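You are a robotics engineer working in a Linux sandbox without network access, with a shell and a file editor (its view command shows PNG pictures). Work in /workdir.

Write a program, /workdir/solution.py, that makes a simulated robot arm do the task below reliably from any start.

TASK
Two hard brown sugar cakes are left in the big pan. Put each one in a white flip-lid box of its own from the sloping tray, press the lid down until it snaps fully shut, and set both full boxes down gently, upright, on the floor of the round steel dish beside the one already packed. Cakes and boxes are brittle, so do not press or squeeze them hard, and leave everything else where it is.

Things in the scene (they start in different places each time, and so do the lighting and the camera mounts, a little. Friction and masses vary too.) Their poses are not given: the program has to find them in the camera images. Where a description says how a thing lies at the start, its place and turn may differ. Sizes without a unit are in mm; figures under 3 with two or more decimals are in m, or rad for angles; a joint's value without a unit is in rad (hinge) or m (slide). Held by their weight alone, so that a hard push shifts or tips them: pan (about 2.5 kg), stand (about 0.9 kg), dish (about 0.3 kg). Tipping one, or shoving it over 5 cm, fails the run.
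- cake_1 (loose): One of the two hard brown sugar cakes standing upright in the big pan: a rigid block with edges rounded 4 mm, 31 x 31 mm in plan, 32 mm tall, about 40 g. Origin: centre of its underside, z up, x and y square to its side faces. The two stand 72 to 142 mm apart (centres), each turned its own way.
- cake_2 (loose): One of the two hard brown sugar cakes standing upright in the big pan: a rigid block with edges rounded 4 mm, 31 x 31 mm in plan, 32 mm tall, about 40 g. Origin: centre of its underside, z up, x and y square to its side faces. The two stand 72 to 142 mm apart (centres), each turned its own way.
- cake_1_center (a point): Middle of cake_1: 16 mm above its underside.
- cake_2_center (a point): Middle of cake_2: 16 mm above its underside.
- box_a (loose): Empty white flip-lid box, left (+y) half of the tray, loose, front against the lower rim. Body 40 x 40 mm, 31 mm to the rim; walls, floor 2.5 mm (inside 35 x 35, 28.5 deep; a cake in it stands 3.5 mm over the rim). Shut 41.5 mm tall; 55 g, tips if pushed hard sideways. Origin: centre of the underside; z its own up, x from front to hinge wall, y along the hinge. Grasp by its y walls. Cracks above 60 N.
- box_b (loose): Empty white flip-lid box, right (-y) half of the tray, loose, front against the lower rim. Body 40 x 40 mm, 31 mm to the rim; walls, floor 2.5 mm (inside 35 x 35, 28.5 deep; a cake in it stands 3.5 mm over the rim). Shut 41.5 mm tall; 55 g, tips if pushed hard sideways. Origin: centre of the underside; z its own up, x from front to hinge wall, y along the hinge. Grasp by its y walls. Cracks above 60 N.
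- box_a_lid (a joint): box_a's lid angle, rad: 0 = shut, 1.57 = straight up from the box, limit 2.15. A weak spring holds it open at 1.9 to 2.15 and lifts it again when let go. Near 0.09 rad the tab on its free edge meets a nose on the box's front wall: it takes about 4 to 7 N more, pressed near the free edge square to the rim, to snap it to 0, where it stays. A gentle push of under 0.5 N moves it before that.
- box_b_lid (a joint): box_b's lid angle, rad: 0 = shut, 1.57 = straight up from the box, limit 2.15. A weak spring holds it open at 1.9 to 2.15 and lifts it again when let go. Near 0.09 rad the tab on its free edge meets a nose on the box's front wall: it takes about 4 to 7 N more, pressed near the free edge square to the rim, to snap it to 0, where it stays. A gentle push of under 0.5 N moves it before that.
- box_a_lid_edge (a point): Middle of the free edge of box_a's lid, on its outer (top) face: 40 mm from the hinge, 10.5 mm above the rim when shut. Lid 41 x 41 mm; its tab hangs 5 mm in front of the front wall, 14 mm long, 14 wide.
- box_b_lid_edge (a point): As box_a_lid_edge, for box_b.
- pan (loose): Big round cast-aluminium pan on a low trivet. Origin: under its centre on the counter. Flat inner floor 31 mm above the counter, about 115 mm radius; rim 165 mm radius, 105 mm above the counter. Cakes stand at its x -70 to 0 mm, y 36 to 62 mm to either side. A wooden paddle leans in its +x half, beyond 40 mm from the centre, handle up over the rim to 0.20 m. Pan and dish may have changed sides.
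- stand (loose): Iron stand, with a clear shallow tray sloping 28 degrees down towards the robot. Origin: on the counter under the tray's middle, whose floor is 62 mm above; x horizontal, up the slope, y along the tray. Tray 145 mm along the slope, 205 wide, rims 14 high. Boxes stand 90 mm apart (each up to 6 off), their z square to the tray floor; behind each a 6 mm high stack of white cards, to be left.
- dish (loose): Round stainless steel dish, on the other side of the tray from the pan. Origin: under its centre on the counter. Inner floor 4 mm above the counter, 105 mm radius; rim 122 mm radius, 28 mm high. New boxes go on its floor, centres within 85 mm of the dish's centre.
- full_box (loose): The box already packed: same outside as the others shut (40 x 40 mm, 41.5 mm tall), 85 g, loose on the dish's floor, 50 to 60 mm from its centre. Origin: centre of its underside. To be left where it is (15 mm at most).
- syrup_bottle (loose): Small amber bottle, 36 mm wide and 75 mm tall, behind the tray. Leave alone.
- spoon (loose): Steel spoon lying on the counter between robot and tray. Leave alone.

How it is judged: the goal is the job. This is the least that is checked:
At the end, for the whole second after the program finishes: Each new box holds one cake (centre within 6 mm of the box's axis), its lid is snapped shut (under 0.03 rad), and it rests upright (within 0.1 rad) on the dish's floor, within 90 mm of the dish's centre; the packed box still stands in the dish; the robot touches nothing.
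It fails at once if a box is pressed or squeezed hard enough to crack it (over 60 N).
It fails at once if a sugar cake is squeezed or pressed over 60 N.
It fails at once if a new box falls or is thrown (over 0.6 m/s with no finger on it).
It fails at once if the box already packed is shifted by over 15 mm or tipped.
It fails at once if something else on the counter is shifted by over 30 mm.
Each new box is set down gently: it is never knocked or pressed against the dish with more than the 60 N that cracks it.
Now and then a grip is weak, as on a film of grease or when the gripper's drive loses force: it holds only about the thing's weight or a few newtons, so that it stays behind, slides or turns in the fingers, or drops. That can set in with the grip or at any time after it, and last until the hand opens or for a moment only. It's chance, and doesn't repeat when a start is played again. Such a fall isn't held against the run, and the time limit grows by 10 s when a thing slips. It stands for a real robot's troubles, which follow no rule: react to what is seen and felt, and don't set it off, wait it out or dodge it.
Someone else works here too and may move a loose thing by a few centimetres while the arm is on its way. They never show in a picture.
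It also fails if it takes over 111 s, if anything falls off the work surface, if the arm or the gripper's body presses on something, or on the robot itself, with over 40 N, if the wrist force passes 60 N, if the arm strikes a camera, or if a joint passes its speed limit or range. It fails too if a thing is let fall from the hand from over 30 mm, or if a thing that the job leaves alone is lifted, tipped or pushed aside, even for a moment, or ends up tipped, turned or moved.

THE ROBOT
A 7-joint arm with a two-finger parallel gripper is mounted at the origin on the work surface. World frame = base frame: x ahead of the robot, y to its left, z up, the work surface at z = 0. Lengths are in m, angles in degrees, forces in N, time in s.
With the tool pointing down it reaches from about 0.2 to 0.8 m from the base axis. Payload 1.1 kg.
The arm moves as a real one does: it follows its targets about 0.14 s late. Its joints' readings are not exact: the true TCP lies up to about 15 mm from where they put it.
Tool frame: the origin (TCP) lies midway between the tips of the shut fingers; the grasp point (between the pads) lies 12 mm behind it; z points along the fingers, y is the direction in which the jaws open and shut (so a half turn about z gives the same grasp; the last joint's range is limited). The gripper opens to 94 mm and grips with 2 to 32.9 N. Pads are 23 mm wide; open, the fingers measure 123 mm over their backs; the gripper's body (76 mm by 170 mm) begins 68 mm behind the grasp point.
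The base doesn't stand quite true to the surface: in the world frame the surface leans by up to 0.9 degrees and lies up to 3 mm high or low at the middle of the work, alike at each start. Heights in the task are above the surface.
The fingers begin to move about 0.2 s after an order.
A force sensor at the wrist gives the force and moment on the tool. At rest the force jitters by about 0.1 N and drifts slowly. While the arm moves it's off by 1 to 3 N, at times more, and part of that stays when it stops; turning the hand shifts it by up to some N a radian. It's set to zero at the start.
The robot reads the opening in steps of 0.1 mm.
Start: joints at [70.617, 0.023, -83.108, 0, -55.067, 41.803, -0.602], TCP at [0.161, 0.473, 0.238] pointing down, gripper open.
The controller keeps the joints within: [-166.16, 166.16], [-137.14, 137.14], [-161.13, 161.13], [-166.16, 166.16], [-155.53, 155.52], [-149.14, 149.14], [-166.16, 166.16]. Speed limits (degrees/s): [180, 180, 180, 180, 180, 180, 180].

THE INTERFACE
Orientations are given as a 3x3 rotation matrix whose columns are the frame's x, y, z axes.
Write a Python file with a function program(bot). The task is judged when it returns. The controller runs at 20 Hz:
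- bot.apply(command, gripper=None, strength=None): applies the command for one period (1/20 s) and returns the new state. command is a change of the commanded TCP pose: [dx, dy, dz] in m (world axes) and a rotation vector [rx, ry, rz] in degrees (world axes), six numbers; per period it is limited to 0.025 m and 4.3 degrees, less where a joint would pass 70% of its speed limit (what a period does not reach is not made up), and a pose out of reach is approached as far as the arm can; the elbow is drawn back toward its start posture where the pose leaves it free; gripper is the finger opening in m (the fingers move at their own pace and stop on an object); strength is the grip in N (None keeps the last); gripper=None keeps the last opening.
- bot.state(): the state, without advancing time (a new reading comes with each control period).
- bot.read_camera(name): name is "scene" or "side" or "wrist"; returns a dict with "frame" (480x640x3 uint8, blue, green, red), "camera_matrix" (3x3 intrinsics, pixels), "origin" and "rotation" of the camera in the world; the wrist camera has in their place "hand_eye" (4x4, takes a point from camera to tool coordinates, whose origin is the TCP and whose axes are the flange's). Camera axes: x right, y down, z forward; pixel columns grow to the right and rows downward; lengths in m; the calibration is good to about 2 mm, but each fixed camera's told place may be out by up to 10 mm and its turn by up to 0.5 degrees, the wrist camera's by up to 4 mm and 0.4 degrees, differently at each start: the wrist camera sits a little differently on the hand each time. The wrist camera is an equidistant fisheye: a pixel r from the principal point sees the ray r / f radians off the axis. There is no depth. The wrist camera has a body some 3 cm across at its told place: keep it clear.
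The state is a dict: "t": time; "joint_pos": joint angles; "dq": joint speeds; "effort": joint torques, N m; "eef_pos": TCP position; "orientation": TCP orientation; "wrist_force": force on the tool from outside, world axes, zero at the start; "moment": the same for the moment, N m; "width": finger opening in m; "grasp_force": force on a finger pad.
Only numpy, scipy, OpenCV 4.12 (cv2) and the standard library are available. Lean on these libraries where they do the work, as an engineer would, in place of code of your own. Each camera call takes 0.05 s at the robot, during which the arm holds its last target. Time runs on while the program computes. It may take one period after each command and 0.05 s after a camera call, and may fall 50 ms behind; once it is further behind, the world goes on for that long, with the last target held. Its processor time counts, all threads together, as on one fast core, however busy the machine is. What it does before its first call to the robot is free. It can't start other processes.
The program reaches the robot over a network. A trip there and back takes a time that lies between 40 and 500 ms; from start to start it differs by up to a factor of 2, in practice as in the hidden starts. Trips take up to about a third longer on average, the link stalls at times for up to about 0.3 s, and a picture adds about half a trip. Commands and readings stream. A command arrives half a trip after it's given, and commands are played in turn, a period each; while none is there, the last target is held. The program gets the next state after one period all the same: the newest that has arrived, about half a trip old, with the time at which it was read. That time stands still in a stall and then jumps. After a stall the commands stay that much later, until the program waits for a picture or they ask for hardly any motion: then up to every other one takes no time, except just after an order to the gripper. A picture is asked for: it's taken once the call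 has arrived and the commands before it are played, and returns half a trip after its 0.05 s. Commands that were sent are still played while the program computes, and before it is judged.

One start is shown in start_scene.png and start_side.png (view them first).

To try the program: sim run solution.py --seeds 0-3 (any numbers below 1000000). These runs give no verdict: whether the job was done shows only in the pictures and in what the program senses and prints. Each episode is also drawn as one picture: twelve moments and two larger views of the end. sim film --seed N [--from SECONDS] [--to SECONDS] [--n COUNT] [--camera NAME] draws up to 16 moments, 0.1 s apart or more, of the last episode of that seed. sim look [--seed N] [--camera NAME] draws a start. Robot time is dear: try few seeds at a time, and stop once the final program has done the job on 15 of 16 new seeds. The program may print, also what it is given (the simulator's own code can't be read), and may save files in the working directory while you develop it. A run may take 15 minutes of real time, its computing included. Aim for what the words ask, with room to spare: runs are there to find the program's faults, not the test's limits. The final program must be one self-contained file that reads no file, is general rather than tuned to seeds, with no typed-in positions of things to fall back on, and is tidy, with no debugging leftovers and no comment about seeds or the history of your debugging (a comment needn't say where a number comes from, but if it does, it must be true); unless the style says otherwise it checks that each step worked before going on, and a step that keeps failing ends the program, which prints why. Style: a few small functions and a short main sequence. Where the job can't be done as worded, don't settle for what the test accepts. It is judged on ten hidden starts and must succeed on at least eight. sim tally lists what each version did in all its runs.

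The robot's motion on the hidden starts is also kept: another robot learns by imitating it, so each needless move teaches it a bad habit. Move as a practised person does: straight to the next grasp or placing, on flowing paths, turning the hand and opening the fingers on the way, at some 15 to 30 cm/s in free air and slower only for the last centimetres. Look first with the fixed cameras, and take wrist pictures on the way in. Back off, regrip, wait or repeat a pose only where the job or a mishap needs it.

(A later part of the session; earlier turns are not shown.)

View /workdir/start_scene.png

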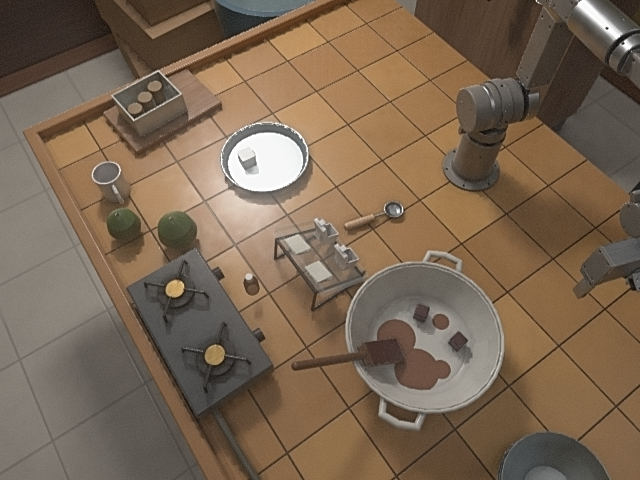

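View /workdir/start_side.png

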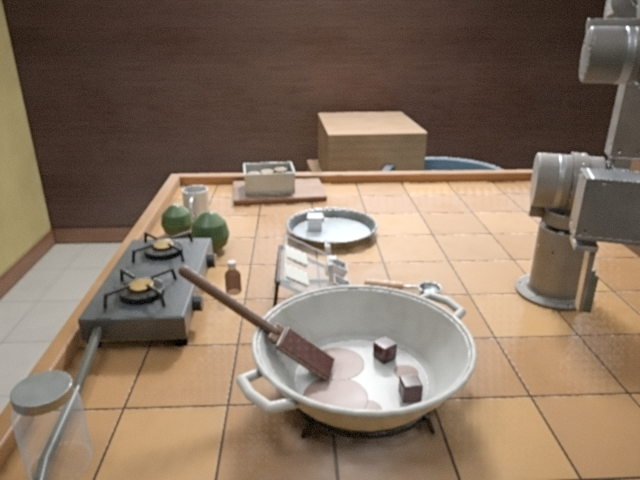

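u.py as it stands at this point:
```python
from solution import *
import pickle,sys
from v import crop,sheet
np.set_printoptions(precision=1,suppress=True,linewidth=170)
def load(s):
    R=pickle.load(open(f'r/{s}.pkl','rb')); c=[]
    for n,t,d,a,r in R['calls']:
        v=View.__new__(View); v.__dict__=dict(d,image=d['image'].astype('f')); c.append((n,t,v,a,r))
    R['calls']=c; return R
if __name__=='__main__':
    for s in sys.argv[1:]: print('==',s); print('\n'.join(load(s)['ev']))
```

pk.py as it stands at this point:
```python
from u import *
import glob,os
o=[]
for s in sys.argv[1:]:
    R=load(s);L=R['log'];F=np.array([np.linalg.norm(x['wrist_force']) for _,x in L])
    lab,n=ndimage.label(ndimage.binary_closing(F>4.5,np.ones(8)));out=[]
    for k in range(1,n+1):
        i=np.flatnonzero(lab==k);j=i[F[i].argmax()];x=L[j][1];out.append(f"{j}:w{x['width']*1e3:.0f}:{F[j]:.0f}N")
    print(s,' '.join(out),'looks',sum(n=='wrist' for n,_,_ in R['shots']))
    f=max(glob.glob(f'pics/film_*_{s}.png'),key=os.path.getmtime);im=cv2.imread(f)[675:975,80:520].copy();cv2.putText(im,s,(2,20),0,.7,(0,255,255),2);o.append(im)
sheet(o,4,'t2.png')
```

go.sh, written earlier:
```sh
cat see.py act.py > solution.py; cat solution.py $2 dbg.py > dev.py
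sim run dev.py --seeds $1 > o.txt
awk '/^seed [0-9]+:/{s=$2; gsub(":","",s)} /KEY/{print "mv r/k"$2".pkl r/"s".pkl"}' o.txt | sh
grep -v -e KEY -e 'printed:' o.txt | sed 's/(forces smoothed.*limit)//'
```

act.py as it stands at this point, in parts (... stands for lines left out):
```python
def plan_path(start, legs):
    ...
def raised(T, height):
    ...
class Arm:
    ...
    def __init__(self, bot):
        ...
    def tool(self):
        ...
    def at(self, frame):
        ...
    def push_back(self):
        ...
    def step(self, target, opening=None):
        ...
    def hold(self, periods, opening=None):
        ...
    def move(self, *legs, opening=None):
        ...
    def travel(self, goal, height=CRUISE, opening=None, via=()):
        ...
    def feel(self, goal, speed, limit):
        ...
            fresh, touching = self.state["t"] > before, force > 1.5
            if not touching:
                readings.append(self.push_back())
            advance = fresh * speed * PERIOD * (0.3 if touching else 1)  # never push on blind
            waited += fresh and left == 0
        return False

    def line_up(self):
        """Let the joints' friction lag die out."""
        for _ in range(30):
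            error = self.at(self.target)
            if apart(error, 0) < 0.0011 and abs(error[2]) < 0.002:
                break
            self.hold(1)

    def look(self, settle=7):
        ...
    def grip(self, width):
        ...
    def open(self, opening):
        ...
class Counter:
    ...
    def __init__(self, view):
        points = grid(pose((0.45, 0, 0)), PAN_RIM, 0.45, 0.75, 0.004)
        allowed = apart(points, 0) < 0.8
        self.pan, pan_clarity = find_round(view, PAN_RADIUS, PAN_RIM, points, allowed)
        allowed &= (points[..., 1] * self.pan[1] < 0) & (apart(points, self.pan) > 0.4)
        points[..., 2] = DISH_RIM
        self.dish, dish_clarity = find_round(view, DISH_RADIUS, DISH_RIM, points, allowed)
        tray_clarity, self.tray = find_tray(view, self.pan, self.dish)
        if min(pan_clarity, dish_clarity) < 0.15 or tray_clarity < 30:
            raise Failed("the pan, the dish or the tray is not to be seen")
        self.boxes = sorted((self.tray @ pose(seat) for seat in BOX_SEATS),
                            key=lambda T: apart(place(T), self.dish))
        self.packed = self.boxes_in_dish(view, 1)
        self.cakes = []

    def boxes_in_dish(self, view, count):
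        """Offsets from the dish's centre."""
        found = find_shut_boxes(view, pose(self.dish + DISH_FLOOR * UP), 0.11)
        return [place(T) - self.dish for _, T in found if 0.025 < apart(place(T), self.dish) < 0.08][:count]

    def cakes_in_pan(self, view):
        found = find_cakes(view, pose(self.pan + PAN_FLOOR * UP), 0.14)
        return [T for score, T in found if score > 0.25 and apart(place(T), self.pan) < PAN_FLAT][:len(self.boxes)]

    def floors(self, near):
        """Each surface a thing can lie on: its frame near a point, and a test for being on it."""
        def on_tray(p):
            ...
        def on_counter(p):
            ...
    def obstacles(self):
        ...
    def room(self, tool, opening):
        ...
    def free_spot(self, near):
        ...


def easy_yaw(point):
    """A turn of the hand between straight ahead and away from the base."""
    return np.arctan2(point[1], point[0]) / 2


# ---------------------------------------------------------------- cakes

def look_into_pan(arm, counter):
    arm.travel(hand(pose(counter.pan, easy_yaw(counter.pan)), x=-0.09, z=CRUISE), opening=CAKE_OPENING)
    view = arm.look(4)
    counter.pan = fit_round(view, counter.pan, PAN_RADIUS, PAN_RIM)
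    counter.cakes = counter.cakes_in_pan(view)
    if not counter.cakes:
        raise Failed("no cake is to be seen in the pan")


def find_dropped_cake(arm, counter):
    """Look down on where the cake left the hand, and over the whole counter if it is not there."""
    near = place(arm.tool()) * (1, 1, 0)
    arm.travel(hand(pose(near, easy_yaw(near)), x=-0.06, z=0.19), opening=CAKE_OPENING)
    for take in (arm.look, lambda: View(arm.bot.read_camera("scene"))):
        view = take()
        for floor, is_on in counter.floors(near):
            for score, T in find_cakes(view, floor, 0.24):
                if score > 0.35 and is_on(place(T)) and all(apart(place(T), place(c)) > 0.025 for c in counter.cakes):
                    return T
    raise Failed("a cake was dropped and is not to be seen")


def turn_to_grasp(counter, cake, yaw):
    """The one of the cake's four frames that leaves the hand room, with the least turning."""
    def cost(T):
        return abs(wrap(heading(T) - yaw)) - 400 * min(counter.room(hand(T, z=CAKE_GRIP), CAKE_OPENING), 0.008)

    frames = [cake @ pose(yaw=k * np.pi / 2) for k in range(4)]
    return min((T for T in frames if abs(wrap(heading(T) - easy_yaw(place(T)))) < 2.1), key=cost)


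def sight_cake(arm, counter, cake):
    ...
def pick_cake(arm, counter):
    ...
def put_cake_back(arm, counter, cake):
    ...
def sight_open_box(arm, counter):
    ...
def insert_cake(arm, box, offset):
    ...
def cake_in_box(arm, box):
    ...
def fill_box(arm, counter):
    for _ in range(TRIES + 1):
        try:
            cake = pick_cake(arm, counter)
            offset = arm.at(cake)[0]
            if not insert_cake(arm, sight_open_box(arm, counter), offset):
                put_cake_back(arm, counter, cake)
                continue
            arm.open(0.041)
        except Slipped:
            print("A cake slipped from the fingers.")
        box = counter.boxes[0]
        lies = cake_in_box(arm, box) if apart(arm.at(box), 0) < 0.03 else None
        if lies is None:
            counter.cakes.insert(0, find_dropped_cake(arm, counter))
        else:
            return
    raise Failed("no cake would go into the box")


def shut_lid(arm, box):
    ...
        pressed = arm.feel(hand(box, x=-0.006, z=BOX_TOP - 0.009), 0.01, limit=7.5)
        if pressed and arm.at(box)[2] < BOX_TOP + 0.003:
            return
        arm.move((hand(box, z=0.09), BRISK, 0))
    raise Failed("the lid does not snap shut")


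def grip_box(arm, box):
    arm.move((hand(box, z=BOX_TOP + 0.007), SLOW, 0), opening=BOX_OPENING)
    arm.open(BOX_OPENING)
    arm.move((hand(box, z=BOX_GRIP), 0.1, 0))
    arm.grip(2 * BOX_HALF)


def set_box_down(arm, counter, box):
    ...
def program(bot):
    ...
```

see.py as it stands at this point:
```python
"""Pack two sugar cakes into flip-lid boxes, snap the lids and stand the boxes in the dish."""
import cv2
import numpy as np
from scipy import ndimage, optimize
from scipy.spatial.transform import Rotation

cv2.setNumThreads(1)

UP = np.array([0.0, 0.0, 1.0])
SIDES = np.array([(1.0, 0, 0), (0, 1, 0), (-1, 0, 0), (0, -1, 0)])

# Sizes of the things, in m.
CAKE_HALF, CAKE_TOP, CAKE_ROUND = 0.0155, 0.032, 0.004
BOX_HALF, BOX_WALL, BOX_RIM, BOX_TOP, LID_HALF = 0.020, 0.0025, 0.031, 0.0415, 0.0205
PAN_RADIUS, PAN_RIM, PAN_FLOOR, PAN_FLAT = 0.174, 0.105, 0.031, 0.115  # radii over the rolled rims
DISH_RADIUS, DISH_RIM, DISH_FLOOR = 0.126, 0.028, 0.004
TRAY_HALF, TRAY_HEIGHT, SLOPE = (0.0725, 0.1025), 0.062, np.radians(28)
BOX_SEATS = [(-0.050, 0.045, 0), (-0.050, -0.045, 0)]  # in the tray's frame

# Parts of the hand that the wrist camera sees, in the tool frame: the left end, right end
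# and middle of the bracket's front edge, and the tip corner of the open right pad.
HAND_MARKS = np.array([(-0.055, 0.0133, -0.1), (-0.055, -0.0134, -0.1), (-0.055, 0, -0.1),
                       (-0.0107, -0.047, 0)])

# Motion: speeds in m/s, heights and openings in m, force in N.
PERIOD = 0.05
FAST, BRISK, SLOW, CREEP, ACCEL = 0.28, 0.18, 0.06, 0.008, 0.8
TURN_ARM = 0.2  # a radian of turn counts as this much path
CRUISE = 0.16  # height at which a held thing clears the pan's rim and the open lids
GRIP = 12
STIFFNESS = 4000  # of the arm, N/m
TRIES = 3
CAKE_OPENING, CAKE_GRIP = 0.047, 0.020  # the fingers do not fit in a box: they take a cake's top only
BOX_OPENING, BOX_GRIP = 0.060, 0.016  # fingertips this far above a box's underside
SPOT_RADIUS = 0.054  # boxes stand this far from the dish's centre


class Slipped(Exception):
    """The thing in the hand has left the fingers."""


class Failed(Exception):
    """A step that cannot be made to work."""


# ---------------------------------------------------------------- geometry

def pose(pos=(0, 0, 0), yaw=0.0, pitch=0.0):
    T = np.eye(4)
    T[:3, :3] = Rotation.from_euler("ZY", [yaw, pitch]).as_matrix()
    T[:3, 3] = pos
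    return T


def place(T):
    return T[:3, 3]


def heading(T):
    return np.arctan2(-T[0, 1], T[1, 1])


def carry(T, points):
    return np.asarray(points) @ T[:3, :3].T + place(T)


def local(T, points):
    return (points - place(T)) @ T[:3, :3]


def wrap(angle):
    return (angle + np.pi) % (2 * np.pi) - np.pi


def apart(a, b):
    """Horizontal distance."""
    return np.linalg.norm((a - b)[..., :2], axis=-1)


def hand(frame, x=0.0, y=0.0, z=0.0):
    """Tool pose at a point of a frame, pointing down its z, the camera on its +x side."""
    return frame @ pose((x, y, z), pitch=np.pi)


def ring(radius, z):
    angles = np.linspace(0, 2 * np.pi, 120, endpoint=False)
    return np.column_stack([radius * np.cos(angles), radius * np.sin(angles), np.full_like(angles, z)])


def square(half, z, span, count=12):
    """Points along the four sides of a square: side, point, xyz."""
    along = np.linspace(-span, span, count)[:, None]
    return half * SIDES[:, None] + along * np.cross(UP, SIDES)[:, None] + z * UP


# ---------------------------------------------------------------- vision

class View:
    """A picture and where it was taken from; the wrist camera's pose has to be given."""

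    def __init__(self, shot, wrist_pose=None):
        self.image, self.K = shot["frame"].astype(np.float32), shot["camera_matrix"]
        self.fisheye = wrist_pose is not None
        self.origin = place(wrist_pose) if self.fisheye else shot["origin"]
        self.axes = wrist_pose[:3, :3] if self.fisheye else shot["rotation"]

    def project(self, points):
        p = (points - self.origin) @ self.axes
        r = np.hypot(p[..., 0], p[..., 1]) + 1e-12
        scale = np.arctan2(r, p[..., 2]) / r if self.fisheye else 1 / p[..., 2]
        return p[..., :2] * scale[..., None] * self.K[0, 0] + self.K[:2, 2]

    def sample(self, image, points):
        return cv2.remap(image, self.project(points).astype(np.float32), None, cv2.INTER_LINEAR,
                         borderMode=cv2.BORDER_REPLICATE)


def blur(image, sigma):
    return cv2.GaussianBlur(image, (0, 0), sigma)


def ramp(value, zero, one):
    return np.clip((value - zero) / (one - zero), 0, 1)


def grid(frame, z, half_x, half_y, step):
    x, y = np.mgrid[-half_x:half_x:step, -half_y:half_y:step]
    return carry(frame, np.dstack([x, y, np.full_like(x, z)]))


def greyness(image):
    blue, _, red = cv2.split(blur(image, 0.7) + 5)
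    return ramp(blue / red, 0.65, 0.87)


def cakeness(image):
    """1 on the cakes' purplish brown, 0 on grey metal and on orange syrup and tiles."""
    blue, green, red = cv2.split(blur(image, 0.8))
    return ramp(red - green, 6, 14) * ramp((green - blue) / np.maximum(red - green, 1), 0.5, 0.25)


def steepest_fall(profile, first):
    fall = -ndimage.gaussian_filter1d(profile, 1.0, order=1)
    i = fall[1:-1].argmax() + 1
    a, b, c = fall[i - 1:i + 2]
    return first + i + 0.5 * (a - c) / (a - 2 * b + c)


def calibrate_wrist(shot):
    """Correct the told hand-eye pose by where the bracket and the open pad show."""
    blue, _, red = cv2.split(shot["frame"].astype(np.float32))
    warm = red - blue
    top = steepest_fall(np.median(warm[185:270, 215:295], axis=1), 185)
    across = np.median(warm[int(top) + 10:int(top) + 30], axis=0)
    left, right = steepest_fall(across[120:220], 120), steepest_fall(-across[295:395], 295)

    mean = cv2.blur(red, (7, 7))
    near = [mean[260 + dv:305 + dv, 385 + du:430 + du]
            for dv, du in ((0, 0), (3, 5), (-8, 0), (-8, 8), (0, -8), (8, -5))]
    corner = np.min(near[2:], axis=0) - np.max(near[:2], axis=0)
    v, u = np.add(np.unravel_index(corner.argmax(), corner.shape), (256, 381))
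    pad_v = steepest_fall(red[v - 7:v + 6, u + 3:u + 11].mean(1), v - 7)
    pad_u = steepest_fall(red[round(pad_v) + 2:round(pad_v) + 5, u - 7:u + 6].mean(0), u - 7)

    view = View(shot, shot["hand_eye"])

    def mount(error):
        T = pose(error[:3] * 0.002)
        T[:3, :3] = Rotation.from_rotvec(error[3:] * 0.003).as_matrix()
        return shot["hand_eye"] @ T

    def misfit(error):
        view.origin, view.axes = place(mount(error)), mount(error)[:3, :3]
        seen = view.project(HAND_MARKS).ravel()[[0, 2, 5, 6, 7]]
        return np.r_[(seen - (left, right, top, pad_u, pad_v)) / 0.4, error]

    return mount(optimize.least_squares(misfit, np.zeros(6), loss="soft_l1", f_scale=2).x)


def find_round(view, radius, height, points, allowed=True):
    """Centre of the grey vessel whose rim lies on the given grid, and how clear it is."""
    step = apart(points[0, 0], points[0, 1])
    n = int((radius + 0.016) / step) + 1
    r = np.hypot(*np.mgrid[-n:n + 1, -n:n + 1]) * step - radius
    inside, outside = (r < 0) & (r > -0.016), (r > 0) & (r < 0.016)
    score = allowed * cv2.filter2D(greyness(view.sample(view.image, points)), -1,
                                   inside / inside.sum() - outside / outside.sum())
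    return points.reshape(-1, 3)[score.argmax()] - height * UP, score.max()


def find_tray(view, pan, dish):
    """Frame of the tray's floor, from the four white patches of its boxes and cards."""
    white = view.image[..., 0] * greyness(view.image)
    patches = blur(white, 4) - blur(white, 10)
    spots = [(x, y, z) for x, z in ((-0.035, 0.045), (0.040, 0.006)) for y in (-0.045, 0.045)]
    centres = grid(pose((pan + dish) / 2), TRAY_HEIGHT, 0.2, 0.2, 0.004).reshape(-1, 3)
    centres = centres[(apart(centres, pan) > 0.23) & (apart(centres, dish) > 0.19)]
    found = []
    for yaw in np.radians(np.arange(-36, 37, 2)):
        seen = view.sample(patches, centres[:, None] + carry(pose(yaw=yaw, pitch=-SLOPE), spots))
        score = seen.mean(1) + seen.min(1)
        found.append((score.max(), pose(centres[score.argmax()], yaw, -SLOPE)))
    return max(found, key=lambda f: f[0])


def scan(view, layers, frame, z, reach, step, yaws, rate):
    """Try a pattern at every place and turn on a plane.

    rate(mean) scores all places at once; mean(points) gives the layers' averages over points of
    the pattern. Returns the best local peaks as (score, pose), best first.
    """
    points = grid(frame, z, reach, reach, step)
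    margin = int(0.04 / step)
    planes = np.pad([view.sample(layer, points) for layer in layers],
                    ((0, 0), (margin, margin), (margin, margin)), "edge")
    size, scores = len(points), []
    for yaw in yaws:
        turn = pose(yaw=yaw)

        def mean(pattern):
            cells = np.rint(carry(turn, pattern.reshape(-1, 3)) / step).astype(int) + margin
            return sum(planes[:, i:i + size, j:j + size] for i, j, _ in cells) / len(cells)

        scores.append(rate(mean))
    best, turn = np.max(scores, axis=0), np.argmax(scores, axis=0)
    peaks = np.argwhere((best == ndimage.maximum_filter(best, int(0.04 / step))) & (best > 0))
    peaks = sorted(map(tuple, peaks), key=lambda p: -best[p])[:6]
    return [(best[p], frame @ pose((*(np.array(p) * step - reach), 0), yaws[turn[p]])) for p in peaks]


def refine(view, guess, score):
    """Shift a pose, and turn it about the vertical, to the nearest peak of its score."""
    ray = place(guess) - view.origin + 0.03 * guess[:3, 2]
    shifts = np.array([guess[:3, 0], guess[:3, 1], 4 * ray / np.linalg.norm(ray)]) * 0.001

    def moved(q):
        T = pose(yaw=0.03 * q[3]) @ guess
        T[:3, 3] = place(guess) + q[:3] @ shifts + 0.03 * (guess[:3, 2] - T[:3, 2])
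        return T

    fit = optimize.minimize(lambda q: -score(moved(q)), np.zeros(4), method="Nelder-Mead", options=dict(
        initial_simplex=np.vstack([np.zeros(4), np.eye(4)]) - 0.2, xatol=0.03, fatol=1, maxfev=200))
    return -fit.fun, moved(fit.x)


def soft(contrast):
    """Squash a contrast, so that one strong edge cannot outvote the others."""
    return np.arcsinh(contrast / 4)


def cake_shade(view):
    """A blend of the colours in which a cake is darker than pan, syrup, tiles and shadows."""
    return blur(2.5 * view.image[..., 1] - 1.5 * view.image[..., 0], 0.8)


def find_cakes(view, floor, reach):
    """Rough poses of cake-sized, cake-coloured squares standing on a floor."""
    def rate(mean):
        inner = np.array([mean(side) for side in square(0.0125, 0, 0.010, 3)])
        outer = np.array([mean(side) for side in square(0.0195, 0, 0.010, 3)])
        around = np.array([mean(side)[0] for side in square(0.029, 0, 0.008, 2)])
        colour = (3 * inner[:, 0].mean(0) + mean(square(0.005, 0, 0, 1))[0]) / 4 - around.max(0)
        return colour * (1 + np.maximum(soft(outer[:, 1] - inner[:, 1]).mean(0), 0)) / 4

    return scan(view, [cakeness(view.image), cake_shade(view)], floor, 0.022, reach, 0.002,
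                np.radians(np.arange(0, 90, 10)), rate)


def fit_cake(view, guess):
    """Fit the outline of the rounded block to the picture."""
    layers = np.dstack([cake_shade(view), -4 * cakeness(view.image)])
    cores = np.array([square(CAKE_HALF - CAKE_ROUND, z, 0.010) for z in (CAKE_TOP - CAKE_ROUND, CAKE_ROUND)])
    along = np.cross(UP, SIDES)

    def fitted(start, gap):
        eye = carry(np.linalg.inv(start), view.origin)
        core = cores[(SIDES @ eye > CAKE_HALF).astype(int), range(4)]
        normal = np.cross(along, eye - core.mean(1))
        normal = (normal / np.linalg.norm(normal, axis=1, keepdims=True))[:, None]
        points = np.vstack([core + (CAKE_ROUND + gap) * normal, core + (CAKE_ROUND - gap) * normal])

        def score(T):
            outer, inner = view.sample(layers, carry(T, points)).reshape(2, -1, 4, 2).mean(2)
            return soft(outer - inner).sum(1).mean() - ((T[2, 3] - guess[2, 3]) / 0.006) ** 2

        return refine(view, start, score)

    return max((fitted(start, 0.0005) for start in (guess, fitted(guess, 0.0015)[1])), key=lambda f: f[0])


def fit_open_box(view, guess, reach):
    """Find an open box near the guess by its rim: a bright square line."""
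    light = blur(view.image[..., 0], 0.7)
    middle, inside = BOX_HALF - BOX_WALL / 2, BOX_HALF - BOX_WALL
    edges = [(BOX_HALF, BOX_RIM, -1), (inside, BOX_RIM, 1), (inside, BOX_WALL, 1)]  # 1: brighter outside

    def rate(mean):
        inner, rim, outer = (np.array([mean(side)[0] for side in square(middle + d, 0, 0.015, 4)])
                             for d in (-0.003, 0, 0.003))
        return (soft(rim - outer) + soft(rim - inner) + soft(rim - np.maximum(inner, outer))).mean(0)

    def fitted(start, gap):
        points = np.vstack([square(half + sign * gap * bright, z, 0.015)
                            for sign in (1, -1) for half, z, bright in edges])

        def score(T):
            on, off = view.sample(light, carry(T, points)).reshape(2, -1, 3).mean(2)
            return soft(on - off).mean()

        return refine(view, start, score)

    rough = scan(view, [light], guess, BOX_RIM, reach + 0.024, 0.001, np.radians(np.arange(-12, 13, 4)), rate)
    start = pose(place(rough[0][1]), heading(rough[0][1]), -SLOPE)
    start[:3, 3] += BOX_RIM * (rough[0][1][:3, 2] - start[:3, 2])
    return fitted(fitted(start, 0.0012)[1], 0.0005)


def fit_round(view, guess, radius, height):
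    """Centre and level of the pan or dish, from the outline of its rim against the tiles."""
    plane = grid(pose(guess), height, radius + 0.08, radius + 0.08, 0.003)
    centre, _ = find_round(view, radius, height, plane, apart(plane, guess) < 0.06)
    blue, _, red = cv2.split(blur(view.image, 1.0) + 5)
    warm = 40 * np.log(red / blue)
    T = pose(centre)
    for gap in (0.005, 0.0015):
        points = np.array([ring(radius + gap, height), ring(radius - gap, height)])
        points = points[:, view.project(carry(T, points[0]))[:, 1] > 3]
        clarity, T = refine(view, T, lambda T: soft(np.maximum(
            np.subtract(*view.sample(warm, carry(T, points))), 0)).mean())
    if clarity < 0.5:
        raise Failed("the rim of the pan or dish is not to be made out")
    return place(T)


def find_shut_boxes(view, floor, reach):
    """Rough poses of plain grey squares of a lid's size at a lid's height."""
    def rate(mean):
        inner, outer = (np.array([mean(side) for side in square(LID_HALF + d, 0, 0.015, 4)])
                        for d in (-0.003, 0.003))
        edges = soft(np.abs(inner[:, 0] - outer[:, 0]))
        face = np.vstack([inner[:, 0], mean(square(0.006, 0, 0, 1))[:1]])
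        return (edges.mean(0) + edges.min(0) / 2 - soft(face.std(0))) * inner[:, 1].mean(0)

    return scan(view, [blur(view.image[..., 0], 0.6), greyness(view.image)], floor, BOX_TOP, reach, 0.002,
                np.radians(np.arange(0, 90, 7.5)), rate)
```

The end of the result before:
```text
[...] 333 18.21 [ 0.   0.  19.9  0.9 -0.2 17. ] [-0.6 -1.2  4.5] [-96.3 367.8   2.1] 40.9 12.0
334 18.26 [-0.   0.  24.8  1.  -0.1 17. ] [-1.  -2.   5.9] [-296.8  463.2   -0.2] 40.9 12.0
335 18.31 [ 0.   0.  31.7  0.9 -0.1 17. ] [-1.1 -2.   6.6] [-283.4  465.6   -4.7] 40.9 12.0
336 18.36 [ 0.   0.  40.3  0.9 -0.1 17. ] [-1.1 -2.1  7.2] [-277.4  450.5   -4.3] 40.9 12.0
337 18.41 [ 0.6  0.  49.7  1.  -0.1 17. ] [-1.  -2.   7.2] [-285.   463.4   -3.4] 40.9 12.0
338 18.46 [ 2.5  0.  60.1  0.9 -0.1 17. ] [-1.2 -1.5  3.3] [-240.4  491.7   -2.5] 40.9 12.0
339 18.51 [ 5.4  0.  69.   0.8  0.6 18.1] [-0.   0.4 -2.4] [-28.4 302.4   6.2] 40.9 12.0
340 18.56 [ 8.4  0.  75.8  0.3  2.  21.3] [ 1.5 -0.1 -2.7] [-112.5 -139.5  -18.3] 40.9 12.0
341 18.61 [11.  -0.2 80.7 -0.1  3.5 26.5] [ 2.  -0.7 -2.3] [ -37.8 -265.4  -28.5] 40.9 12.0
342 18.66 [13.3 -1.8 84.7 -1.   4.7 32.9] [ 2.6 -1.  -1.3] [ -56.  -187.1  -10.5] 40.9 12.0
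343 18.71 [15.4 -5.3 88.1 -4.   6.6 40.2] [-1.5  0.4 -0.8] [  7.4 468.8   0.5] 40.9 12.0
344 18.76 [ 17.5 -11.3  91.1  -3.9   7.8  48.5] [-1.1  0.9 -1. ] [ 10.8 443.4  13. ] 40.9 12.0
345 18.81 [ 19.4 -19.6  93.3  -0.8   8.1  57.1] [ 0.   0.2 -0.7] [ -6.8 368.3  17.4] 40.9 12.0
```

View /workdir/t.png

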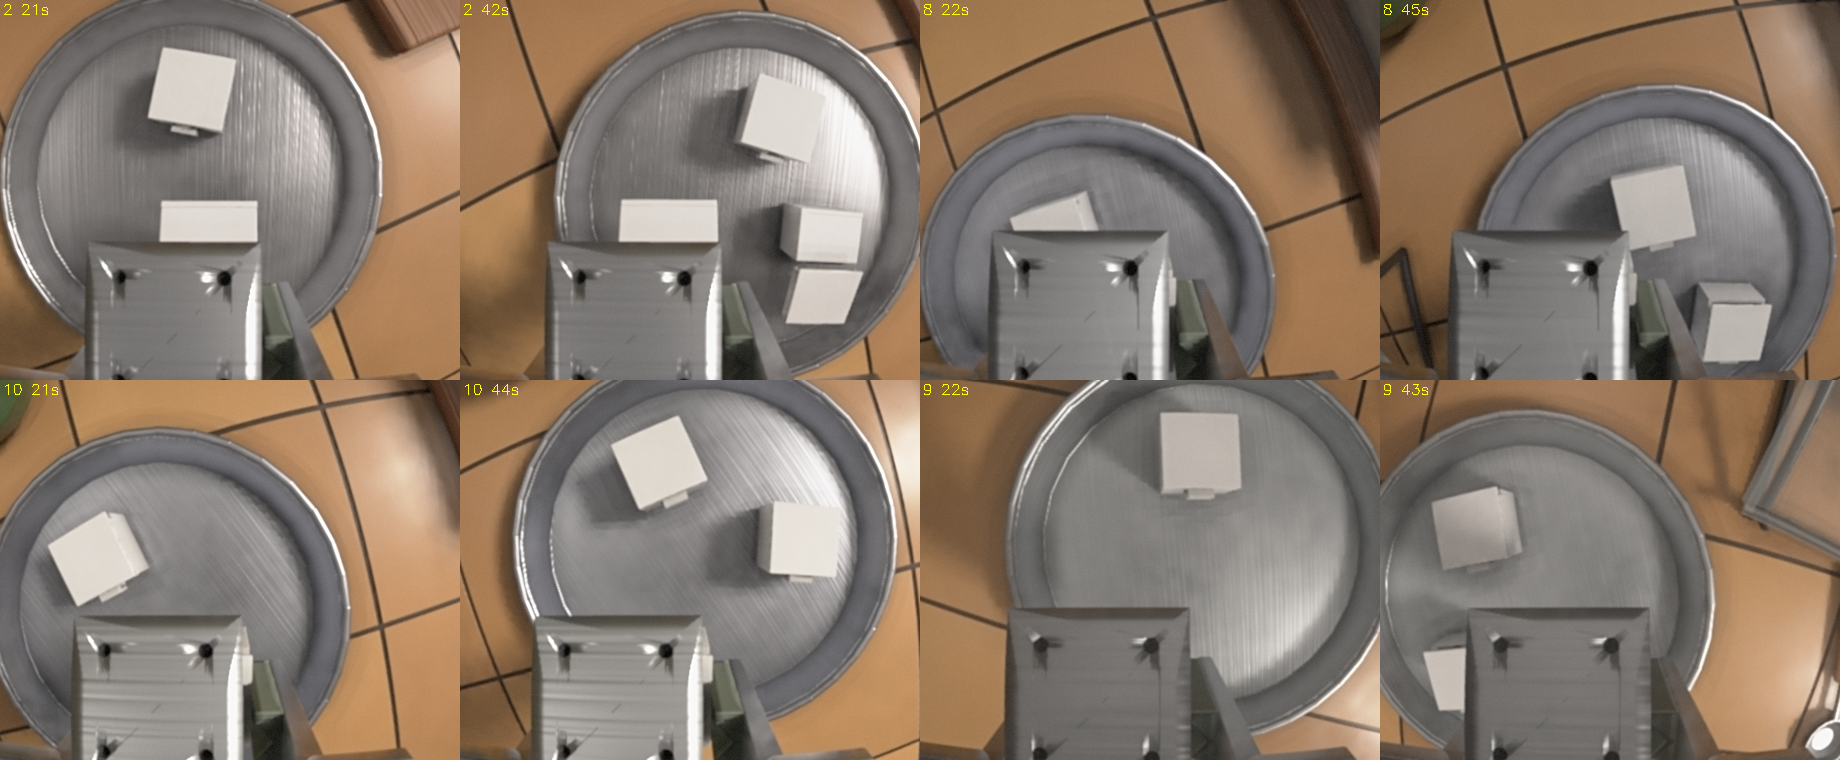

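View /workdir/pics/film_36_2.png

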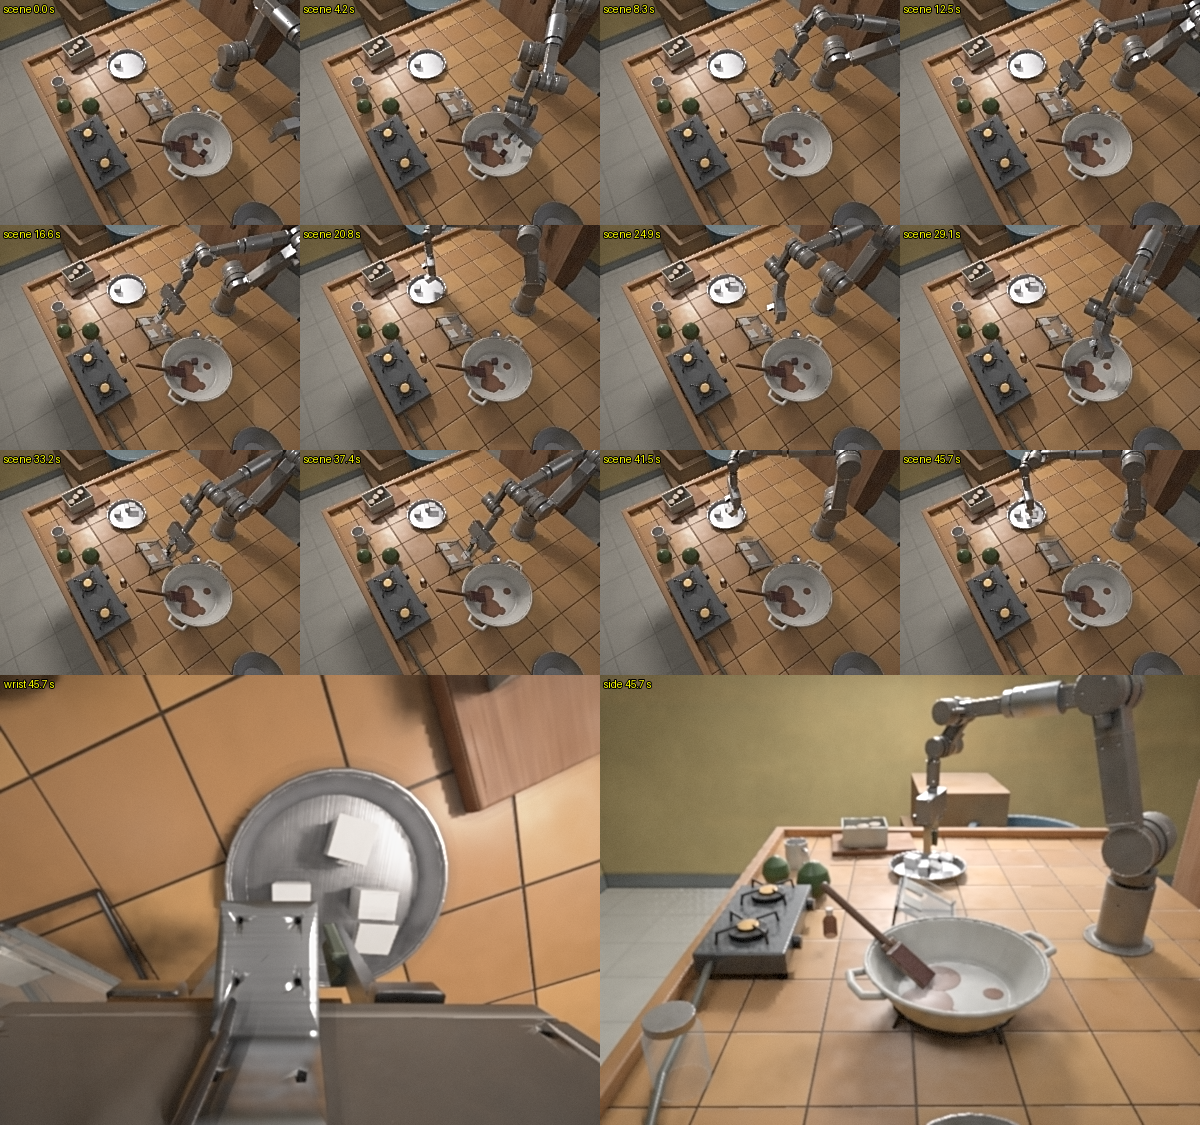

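```bash
cd /workdir; python3 u.py 2 4 5 6 9 10 | grep -e 'fit_round' -e 'feel.*w=4' -e find_shut -e == | cut -c1-110; python3 - <<'E'
s=open('act.py').read()
def sub(a,b,new):
    global s
    i=s.index(a);j=s.index(b,i) if b else len(s); s=s[:i]+new+s[j:]
sub("    def feel","    def line_up",'''    def feel(self, goal, speed, limit, snap=False):
        """Go straight on until pushed back by the limit, or something snaps; True if so."""
        readings, left = [self.push_back()], np.linalg.norm(place(goal) - place(self.target))
        way = (place(goal) - place(self.target)) / left
        forces, advance, waited = [], speed * PERIOD, 0
        while waited < 5:
            left, before = max(left - advance, 0), self.state["t"]
            self.step(pose(-left * way) @ goal)
            force = self.push_back() - np.median(readings)
            forces.append(force)
            recent = max(forces[-12:])
            if force > limit or (snap and recent > 3 and force < 1):
                self.step(self.target @ pose((0, 0, self.at(self.target)[2] - force / STIFFNESS)))
                return True
            if force < TOUCH:
                readings.append(self.push_back())
            fresh = self.state["t"] > before  # while the link stalls, do not push on blind
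            advance = fresh * speed * PERIOD * (0.3 if recent > TOUCH else 1)
            waited += fresh and left == 0
        return False

''')
s=s.replace("0.025 < apart(place(T), self.dish) < 0.08]","0.025 < apart(place(T), self.dish) < 0.09]")
sub("    def boxes_in_dish","    def cakes_in_pan",'''    def find_packed_box(self, view, least):
        """The packed box's offset from the dish's centre, in a list that is empty if none is seen."""
        found = find_shut_boxes(view, pose(self.dish + DISH_FLOOR * UP), 0.11)
        return [place(T) - self.dish for score, T in found
                if score > least and 0.025 < apart(place(T), self.dish) < 0.09][:1]

''')
s=s.replace("self.boxes_in_dish(view, 1)","self.find_packed_box(view, 1.5)")
sub("def find_dropped_cake","def turn_to_grasp","")
s=s.replace('''# ---------------------------------------------------------------- cakes
''','''def find_dropped(arm, counter, near, finder, least, known):
    """Look down on where a thing fell, then with the scene camera; known points are passed over."""
    near = near * (1, 1, 0)
    arm.travel(hand(pose(near, easy_yaw(near)), x=-0.07, z=0.19), opening=BOX_OPENING)
    for take in (arm.look, lambda: View(arm.bot.read_camera("scene"))):
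        view, found = take(), []
        for floor, is_on in counter.floors(near):
            for score, T in finder(view, floor, 0.24):
                ray = carry(T, 0.03 * UP) - view.origin
                misses = [np.linalg.norm(np.cross(p - view.origin, ray)) / np.linalg.norm(ray)
                          for p in known + [carry(other, 0.03 * UP) for _, other in found]]
                if score > least and is_on(place(T)) and min(misses, default=1) > 0.025:
                    found.append((score, T))
        if found:
            return max(found, key=lambda f: f[0])[1]
    raise Failed("what fell from the fingers is not to be seen")


# ---------------------------------------------------------------- cakes
''')
s=s.replace("counter.cakes.insert(0, find_dropped_cake(arm, counter))","""others = [carry(T, CAKE_TOP * UP) for T in counter.cakes]
            counter.cakes.insert(0, find_dropped(arm, counter, place(arm.tool()), find_cakes, 0.35, others))""")
sub("def grip_box",None,'''def sight_shut_box(arm, guess):
    """Measure a shut box from above; its tab tells its front, and that it is upright."""
    arm.travel(hand(guess, x=-0.066, y=0.009, z=0.11), opening=BOX_OPENING)
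    view = arm.look()
    found = [T for score, T in find_shut_boxes(view, guess, 0.08) if score > 3 and apart(place(T), place(guess)) < 0.04]
    if not found:
        return None

    def tab(T):
        points = np.array([[(-0.0235, y + dy, 0.036) for dy in (-0.003, 0, 0.003)] for y in (0, -0.013, 0.013)])
        middle, *beside = view.sample(view.image[..., 0], carry(T, points)).mean(1)
        return middle - max(beside)

    box = max((found[0] @ pose(yaw=k * np.pi / 2) for k in range(4)), key=tab)
    if tab(box) < 8:
        raise Failed("a box fell over, and this program cannot right it")
    return box if abs(wrap(heading(box) - heading(guess))) < np.pi / 2 else box @ pose(yaw=np.pi)


def find_slipped_box(arm, counter, box):
    """Look for the box where it was gripped, then where it may have fallen, and go over it."""
    near = place(arm.tool())
    found = sight_shut_box(arm, box) if apart(near, place(box)) < 0.08 else None
    if found is None:
        known = [counter.dish + offset + BOX_TOP * UP for offset in counter.packed]
        known += [carry(counter.tray, card) for card in CARDS]
        known += [carry(T, (x, 0, 0.04)) for T in counter.boxes[1:] for x in (0, 0.035)]
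        guess = find_dropped(arm, counter, near, find_shut_boxes, 3, known)
        quarters = np.round(wrap(easy_yaw(near) - heading(guess)) / (np.pi / 2))
        found = sight_shut_box(arm, guess @ pose(yaw=quarters * np.pi / 2))
    if found is None:
        raise Failed("a box fell and is not to be seen")
    arm.move((hand(found, z=0.08), BRISK, 0.02), (hand(found, z=0.055), BRISK, 0))
    return found


def grip_box(arm, box):
    arm.move((hand(box, z=BOX_TOP + 0.007), SLOW, 0), opening=BOX_OPENING)
    arm.open(BOX_OPENING)
    arm.move((hand(box, z=BOX_GRIP), 0.1, 0))
    arm.hold(2)
    arm.grip(2 * BOX_HALF)


def set_box_down(arm, counter, box):
    spot = counter.free_spot(2 * counter.dish - place(counter.tray) - (0.3, 0, 0))
    over = pose(spot, easy_yaw(spot))
    # Stop short enough to see the dish's middle and the packed box past the camera's bracket.
    short = min(local(over, counter.dish + offset)[0] for offset in [(0.02, 0, 0)] + counter.packed[:1]) - 0.05
    # Rise slanting uphill: a box that scrapes the tray's rim is pulled open again.
    uphill = (UP - box[2, 2] * box[:3, 2]) / np.sin(SLOPE)
    lift = pose(0.02 * uphill) @ hand(box, z=0.055)
    arm.travel(hand(over, x=min(short, 0), z=0.1), height=0.14, via=[(lift, 0.12, 0.02)])
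    view = arm.look(5)
    counter.dish = fit_round(view, counter.dish, DISH_RADIUS, DISH_RIM)
    if len(counter.boxes) == len(BOX_SEATS):
        counter.packed = counter.find_packed_box(view, 3) or counter.packed
    if not counter.packed:
        raise Failed("the packed box is not to be seen in the dish")
    spot = pose(counter.free_spot(spot), heading(over))
    arm.move((hand(spot, z=0.07), BRISK, 0.02), (hand(spot, z=BOX_GRIP + 0.005), 0.1, 0))
    if not arm.feel(hand(spot, z=BOX_GRIP - 0.012), CREEP, limit=TOUCH):
        raise Failed("the box does not meet the dish's floor")
    arm.open(0.054)
    counter.packed.append(place(spot) - counter.dish)


def deliver_box(arm, counter):
    box = counter.boxes[0]
    for _ in range(TRIES):
        try:
            grip_box(arm, box)
            return set_box_down(arm, counter, box)
        except Slipped:
            print("A box slipped from the fingers.")
            box = find_slipped_box(arm, counter, box)
    raise Failed("the box keeps slipping")


def program(bot):
    try:
        counter, arm = Counter(View(bot.read_camera("scene"))), Arm(bot)
        while counter.boxes:
            fill_box(arm, counter)
            shut_lid(arm, counter.boxes[0])
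            deliver_box(arm, counter)
            counter.boxes.pop(0)
        arm.move((raised(arm.target, 0.1), BRISK, 0))
    except Failed as reason:
        print("Stopped:", reason)
''')
open('act.py','w').write(s)
s=open('see.py').read()
s=s.replace("GRIP = 12\n","GRIP, TOUCH = 12, 1.5\n").replace("0.060, 0.016","0.060, 0.004")
s=s.replace("  # in the tray's frame\n","  # in the tray's frame\nCARDS = [(0.040, 0.045, 0.006), (0.040, -0.045, 0.006)]\n")
s=s.replace("    spots = [(x, y, z) for x, z in ((-0.035, 0.045), (0.040, 0.006)) for y in (-0.045, 0.045)]","    spots = np.vstack([np.add(BOX_SEATS, (0.015, 0, 0.045)), CARDS])")
open('see.py','w').write(s)
E
sh go.sh 2,8; python3 pk.py 2 8;python3 u.py 2 8 | grep -e grip -e feel -e shut| cut -c1-120
```

View /workdir/t2.png

```text
== 2
0.0 find_shut_boxes ((2.788, [ 488. -454.    4.] 37.5), (2.550, [ 500. -392.    4.] 67.5), (2.394, [ 514. -342
2.3 fit_round [439.7 256.4  10.1]
20.7 fit_round [ 436.5 -451.9    2.5]
20.7 find_shut_boxes ((5.490, [ 484.5 -483.9    6.5] 52.5), (2.962, [ 446.5 -467.9    6.5] 45.0), (2.789, [ 40
21.9 feel[400:403] w=40.9 g=12.0 (True, [ 393.6 -484.    38.9] -24.6)
42.0 fit_round [ 436.5 -451.4    3.9]
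43.1 feel[802:805] w=40.9 g=12.0 (True, [ 434.  -398.8   36.9] -21.4)
== 4
0.0 find_shut_boxes ((2.659, [ 484. -306.    4.] 45.0), (2.481, [ 492. -260.    4.] 67.5), (2.451, [ 490. -234
2.6 fit_round [529.  334.6   9.6]
20.8 fit_round [ 429.  -283.7    2.5]
20.8 find_shut_boxes ((4.662, [ 485.  -307.7    6.5] 67.5), (2.894, [ 375.  -215.7    6.5] 45.0), (2.657, [ 45
22.9 feel[389:409] w=40.9 g=12.0 (True, [ 393.4 -323.6   23.8] -19.7)
43.5 fit_round [ 430.2 -283.7    3.6]
45.4 feel[813:830] w=40.9 g=12.0 (True, [ 414.  -232.1   26. ] -14.7)
== 5
0.0 find_shut_boxes ((4.666, [636. 236.   4.] 67.5), (2.228, [618. 198.   4.] 45.0), (1.827, [664. 270.   4.] 
4.4 fit_round [ 523.4 -360.2    3.7]
23.6 fit_round [585.1 260.3   8.6]
23.6 find_shut_boxes ((5.027, [639.1 240.3  12.6] 67.5), (2.967, [535.1 176.3  12.6] 30.0), (2.693, [657.1 278
25.0 feel[441:449] w=40.9 g=12.0 (True, [583.2 315.   35.4] 14.1)
45.1 fit_round [585.8 261.    9.8]
47.0 feel[843:858] w=40.9 g=12.0 (True, [540.7 233.4  33.2] 11.6)
== 6
0.0 find_shut_boxes ((4.153, [602. 262.   4.] 22.5), (2.193, [638. 286.   4.] 45.0), (1.959, [456. 324.   4.] 
4.7 fit_round [ 543.  -429.     3.2]
23.1 fit_round [542.3 261.9   8.6]
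23.1 find_shut_boxes ((3.941, [602.3 257.9  12.6] 22.5), (3.074, [438.3 267.9  12.6] 45.0), (2.850, [524.3 361
24.9 feel[434:449] w=40.9 g=12.0 (True, [529.2 314.8  32.5] 15.5)
46.4 fit_round [542.  262.6  10.7]
48.3 feel[873:889] w=41.1 g=12.0 (True, [503.8 226.   33.6] 12.1)
== 9
0.0 find_shut_boxes ((4.874, [486. 276.   4.] 22.5), (2.378, [514. 314.   4.] 67.5), (1.533, [392. 350.   4.] 
4.2 fit_round [ 622.1 -319.5    4.1]
21.7 fit_round [450.6 240.8   9.5]
21.7 find_shut_boxes ((4.667, [496.6 268.8  13.5] 22.5), (2.270, [498.6 316.8  13.5] 45.0), (2.247, [396.6 266
23.4 feel[421:434] w=40.9 g=12.0 (True, [403.2 265.9  33.3] 17.4)
42.6 fit_round [450.2 240.   10.2]
44.4 feel[817:834] w=40.9 g=12.0 (True, [453.5 186.5  31.8] 11.2)
== 10
0.0 find_shut_boxes ((2.876, [ 620. -324.    4.] 15.0), (2.757, [ 638. -366.    4.] 45.0), (2.621, [ 626. -284
2.5 fit_round [504.  314.1  10.4]
21.2 fit_round [ 567.5 -358.8    3.2]
21.2 find_shut_boxes ((4.185, [ 623.5 -346.8    7.2] 7.5), (2.593, [ 469.5 -370.8    7.2] 60.0), (2.415, [ 579
23.3 feel[397:417] w=40.9 g=12.0 (True, [ 556.6 -411.6   24.5] -17.6)
43.8 fit_round [ 568.8 -359.1    3.5]
45.7 feel[822:838] w=40.9 g=12.0 (True, [ 529.4 -322.8   26.4] -15.7)
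seed 2: ran (49.11 s, 0.22 s of it while the program computed)
  peaks : {'wrist_N': 30.17, 'joint_speed': 0.47}
seed 8: ran (69.7 s, 0.28 s of it while the program computed)
  peaks : {'wrist_N': 22.66, 'joint_speed': 0.41}
    SLIP 7.3 [467.1 320.3  85.2] -17.0
    A cake slipped from the fingers.
seed 2 drawn, picture: /workdir/pics/film_38_2.png
seed 8 drawn, picture: /workdir/pics/film_38_8.png
2 run
2 303:w20:15N 432:w40:9N 740:w20:31N 782:w40:5N 871:w40:12N looks 10
8 327:w31:9N 415:w31:14N 678:w20:23N 807:w40:10N 1105:w20:22N 1229:w40:11N looks 15
0.0 find_shut_boxes ((2.788, [ 488. -454.    4.] 37.5), (2.550, [ 500. -392.    4.] 67.5), (2.394, [ 514. -342.    4.] 3
5.8 grip[83:94] w=31.2 g=11.8 (None, [425.4 306.3  60.9] 20.8)
12.1 feel[199:216] w=31.2 g=11.8 (False, [ 400.9 -113.9   75.4] -5.3)
16.7 feel[284:302] w=20.1 g=5.7 (True, [ 395.6 -114.4   79.9] -5.5)
18.6 grip[327:339] w=40.2 g=12.0 (None, [ 417.  -115.2   49.7] -5.3)
21.3 find_shut_boxes ((5.437, [ 484.2 -483.1    5.6] 52.5), (2.615, [ 466.2 -365.1    5.6] 37.5), (2.539, [ 430.2 -373.1
23.3 feel[413:428] w=40.2 g=12.0 (True, [ 391.2 -480.5   12.2] -24.6)
29.8 grip[540:553] w=31.0 g=12.0 (None, [405.2 210.   60.4] 65.0)
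34.9 feel[629:647] w=31.0 g=12.0 (False, [410.7 -21.6  77. ] -6.1)
39.5 feel[715:735] w=20.1 g=12.6 (True, [405.  -20.4  80.9] -6.1)
41.6 grip[764:777] w=40.0 g=12.0 (None, [426.2 -22.8  51.6] -6.0)
46.4 feel[852:866] w=40.0 g=12.0 (True, [ 434.2 -397.1   14. ] -21.2)
0.0 find_shut_boxes ((2.388, [ 578. -364.    4.] 82.5), (2.155, [ 424. -346.    4.] 45.0), (2.141, [ 570. -408.    4.] 8
6.7 grip[92:105] w=31.0 g=12.0 (None, [470.5 322.6  60.7] -17.0)
12.9 grip[196:212] w=31.1 g=11.9 (None, [467.8 319.6  60.9] -18.7)
19.4 feel[315:329] w=31.0 g=12.0 (True, [ 445.2 -153.3   88.2] -14.2)
23.5 feel[385:412] w=31.0 g=12.0 (True, [467.8 319.5  61.4] -18.6)
27.5 grip[470:485] w=31.0 g=11.9 (None, [471.7 320.3  59.8] -20.1)
33.0 feel[572:589] w=31.0 g=11.9 (False, [ 447.4 -154.    80.2] -14.4)
37.7 feel[658:677] w=20.1 g=11.3 (True, [ 440.8 -152.5   79.4] -14.4)
39.7 grip[704:717] w=40.1 g=11.9 (None, [ 461.5 -157.7   50.9] -14.3)
42.2 find_shut_boxes ((4.786, [ 562.  -411.2    6.8] -0.0), (2.481, [ 476.  -339.2    6.8] 82.5), (2.093, [ 448.  -421.2
44.4 feel[786:801] w=40.1 g=11.9 (True, [ 476.6 -448.9   14.1] -19.9)
50.8 grip[909:922] w=31.0 g=12.0 (None, [499.7 218.8  60.8] 28.9)
55.8 feel[999:1016] w=31.0 g=12.0 (False, [470.2 -62.3  80.9] -14.7)
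60.5 feel[1085:1103] w=20.1 g=9.5 (True, [463.9 -60.5  80.4] -14.6)
62.5 grip[1129:1142] w=40.1 g=11.9 (None, [484.2 -66.6  51.3] -14.7)
67.0 feel[1211:1226] w=40.1 g=11.9 (True, [ 487.2 -356.1   14.2] -18.1)
```

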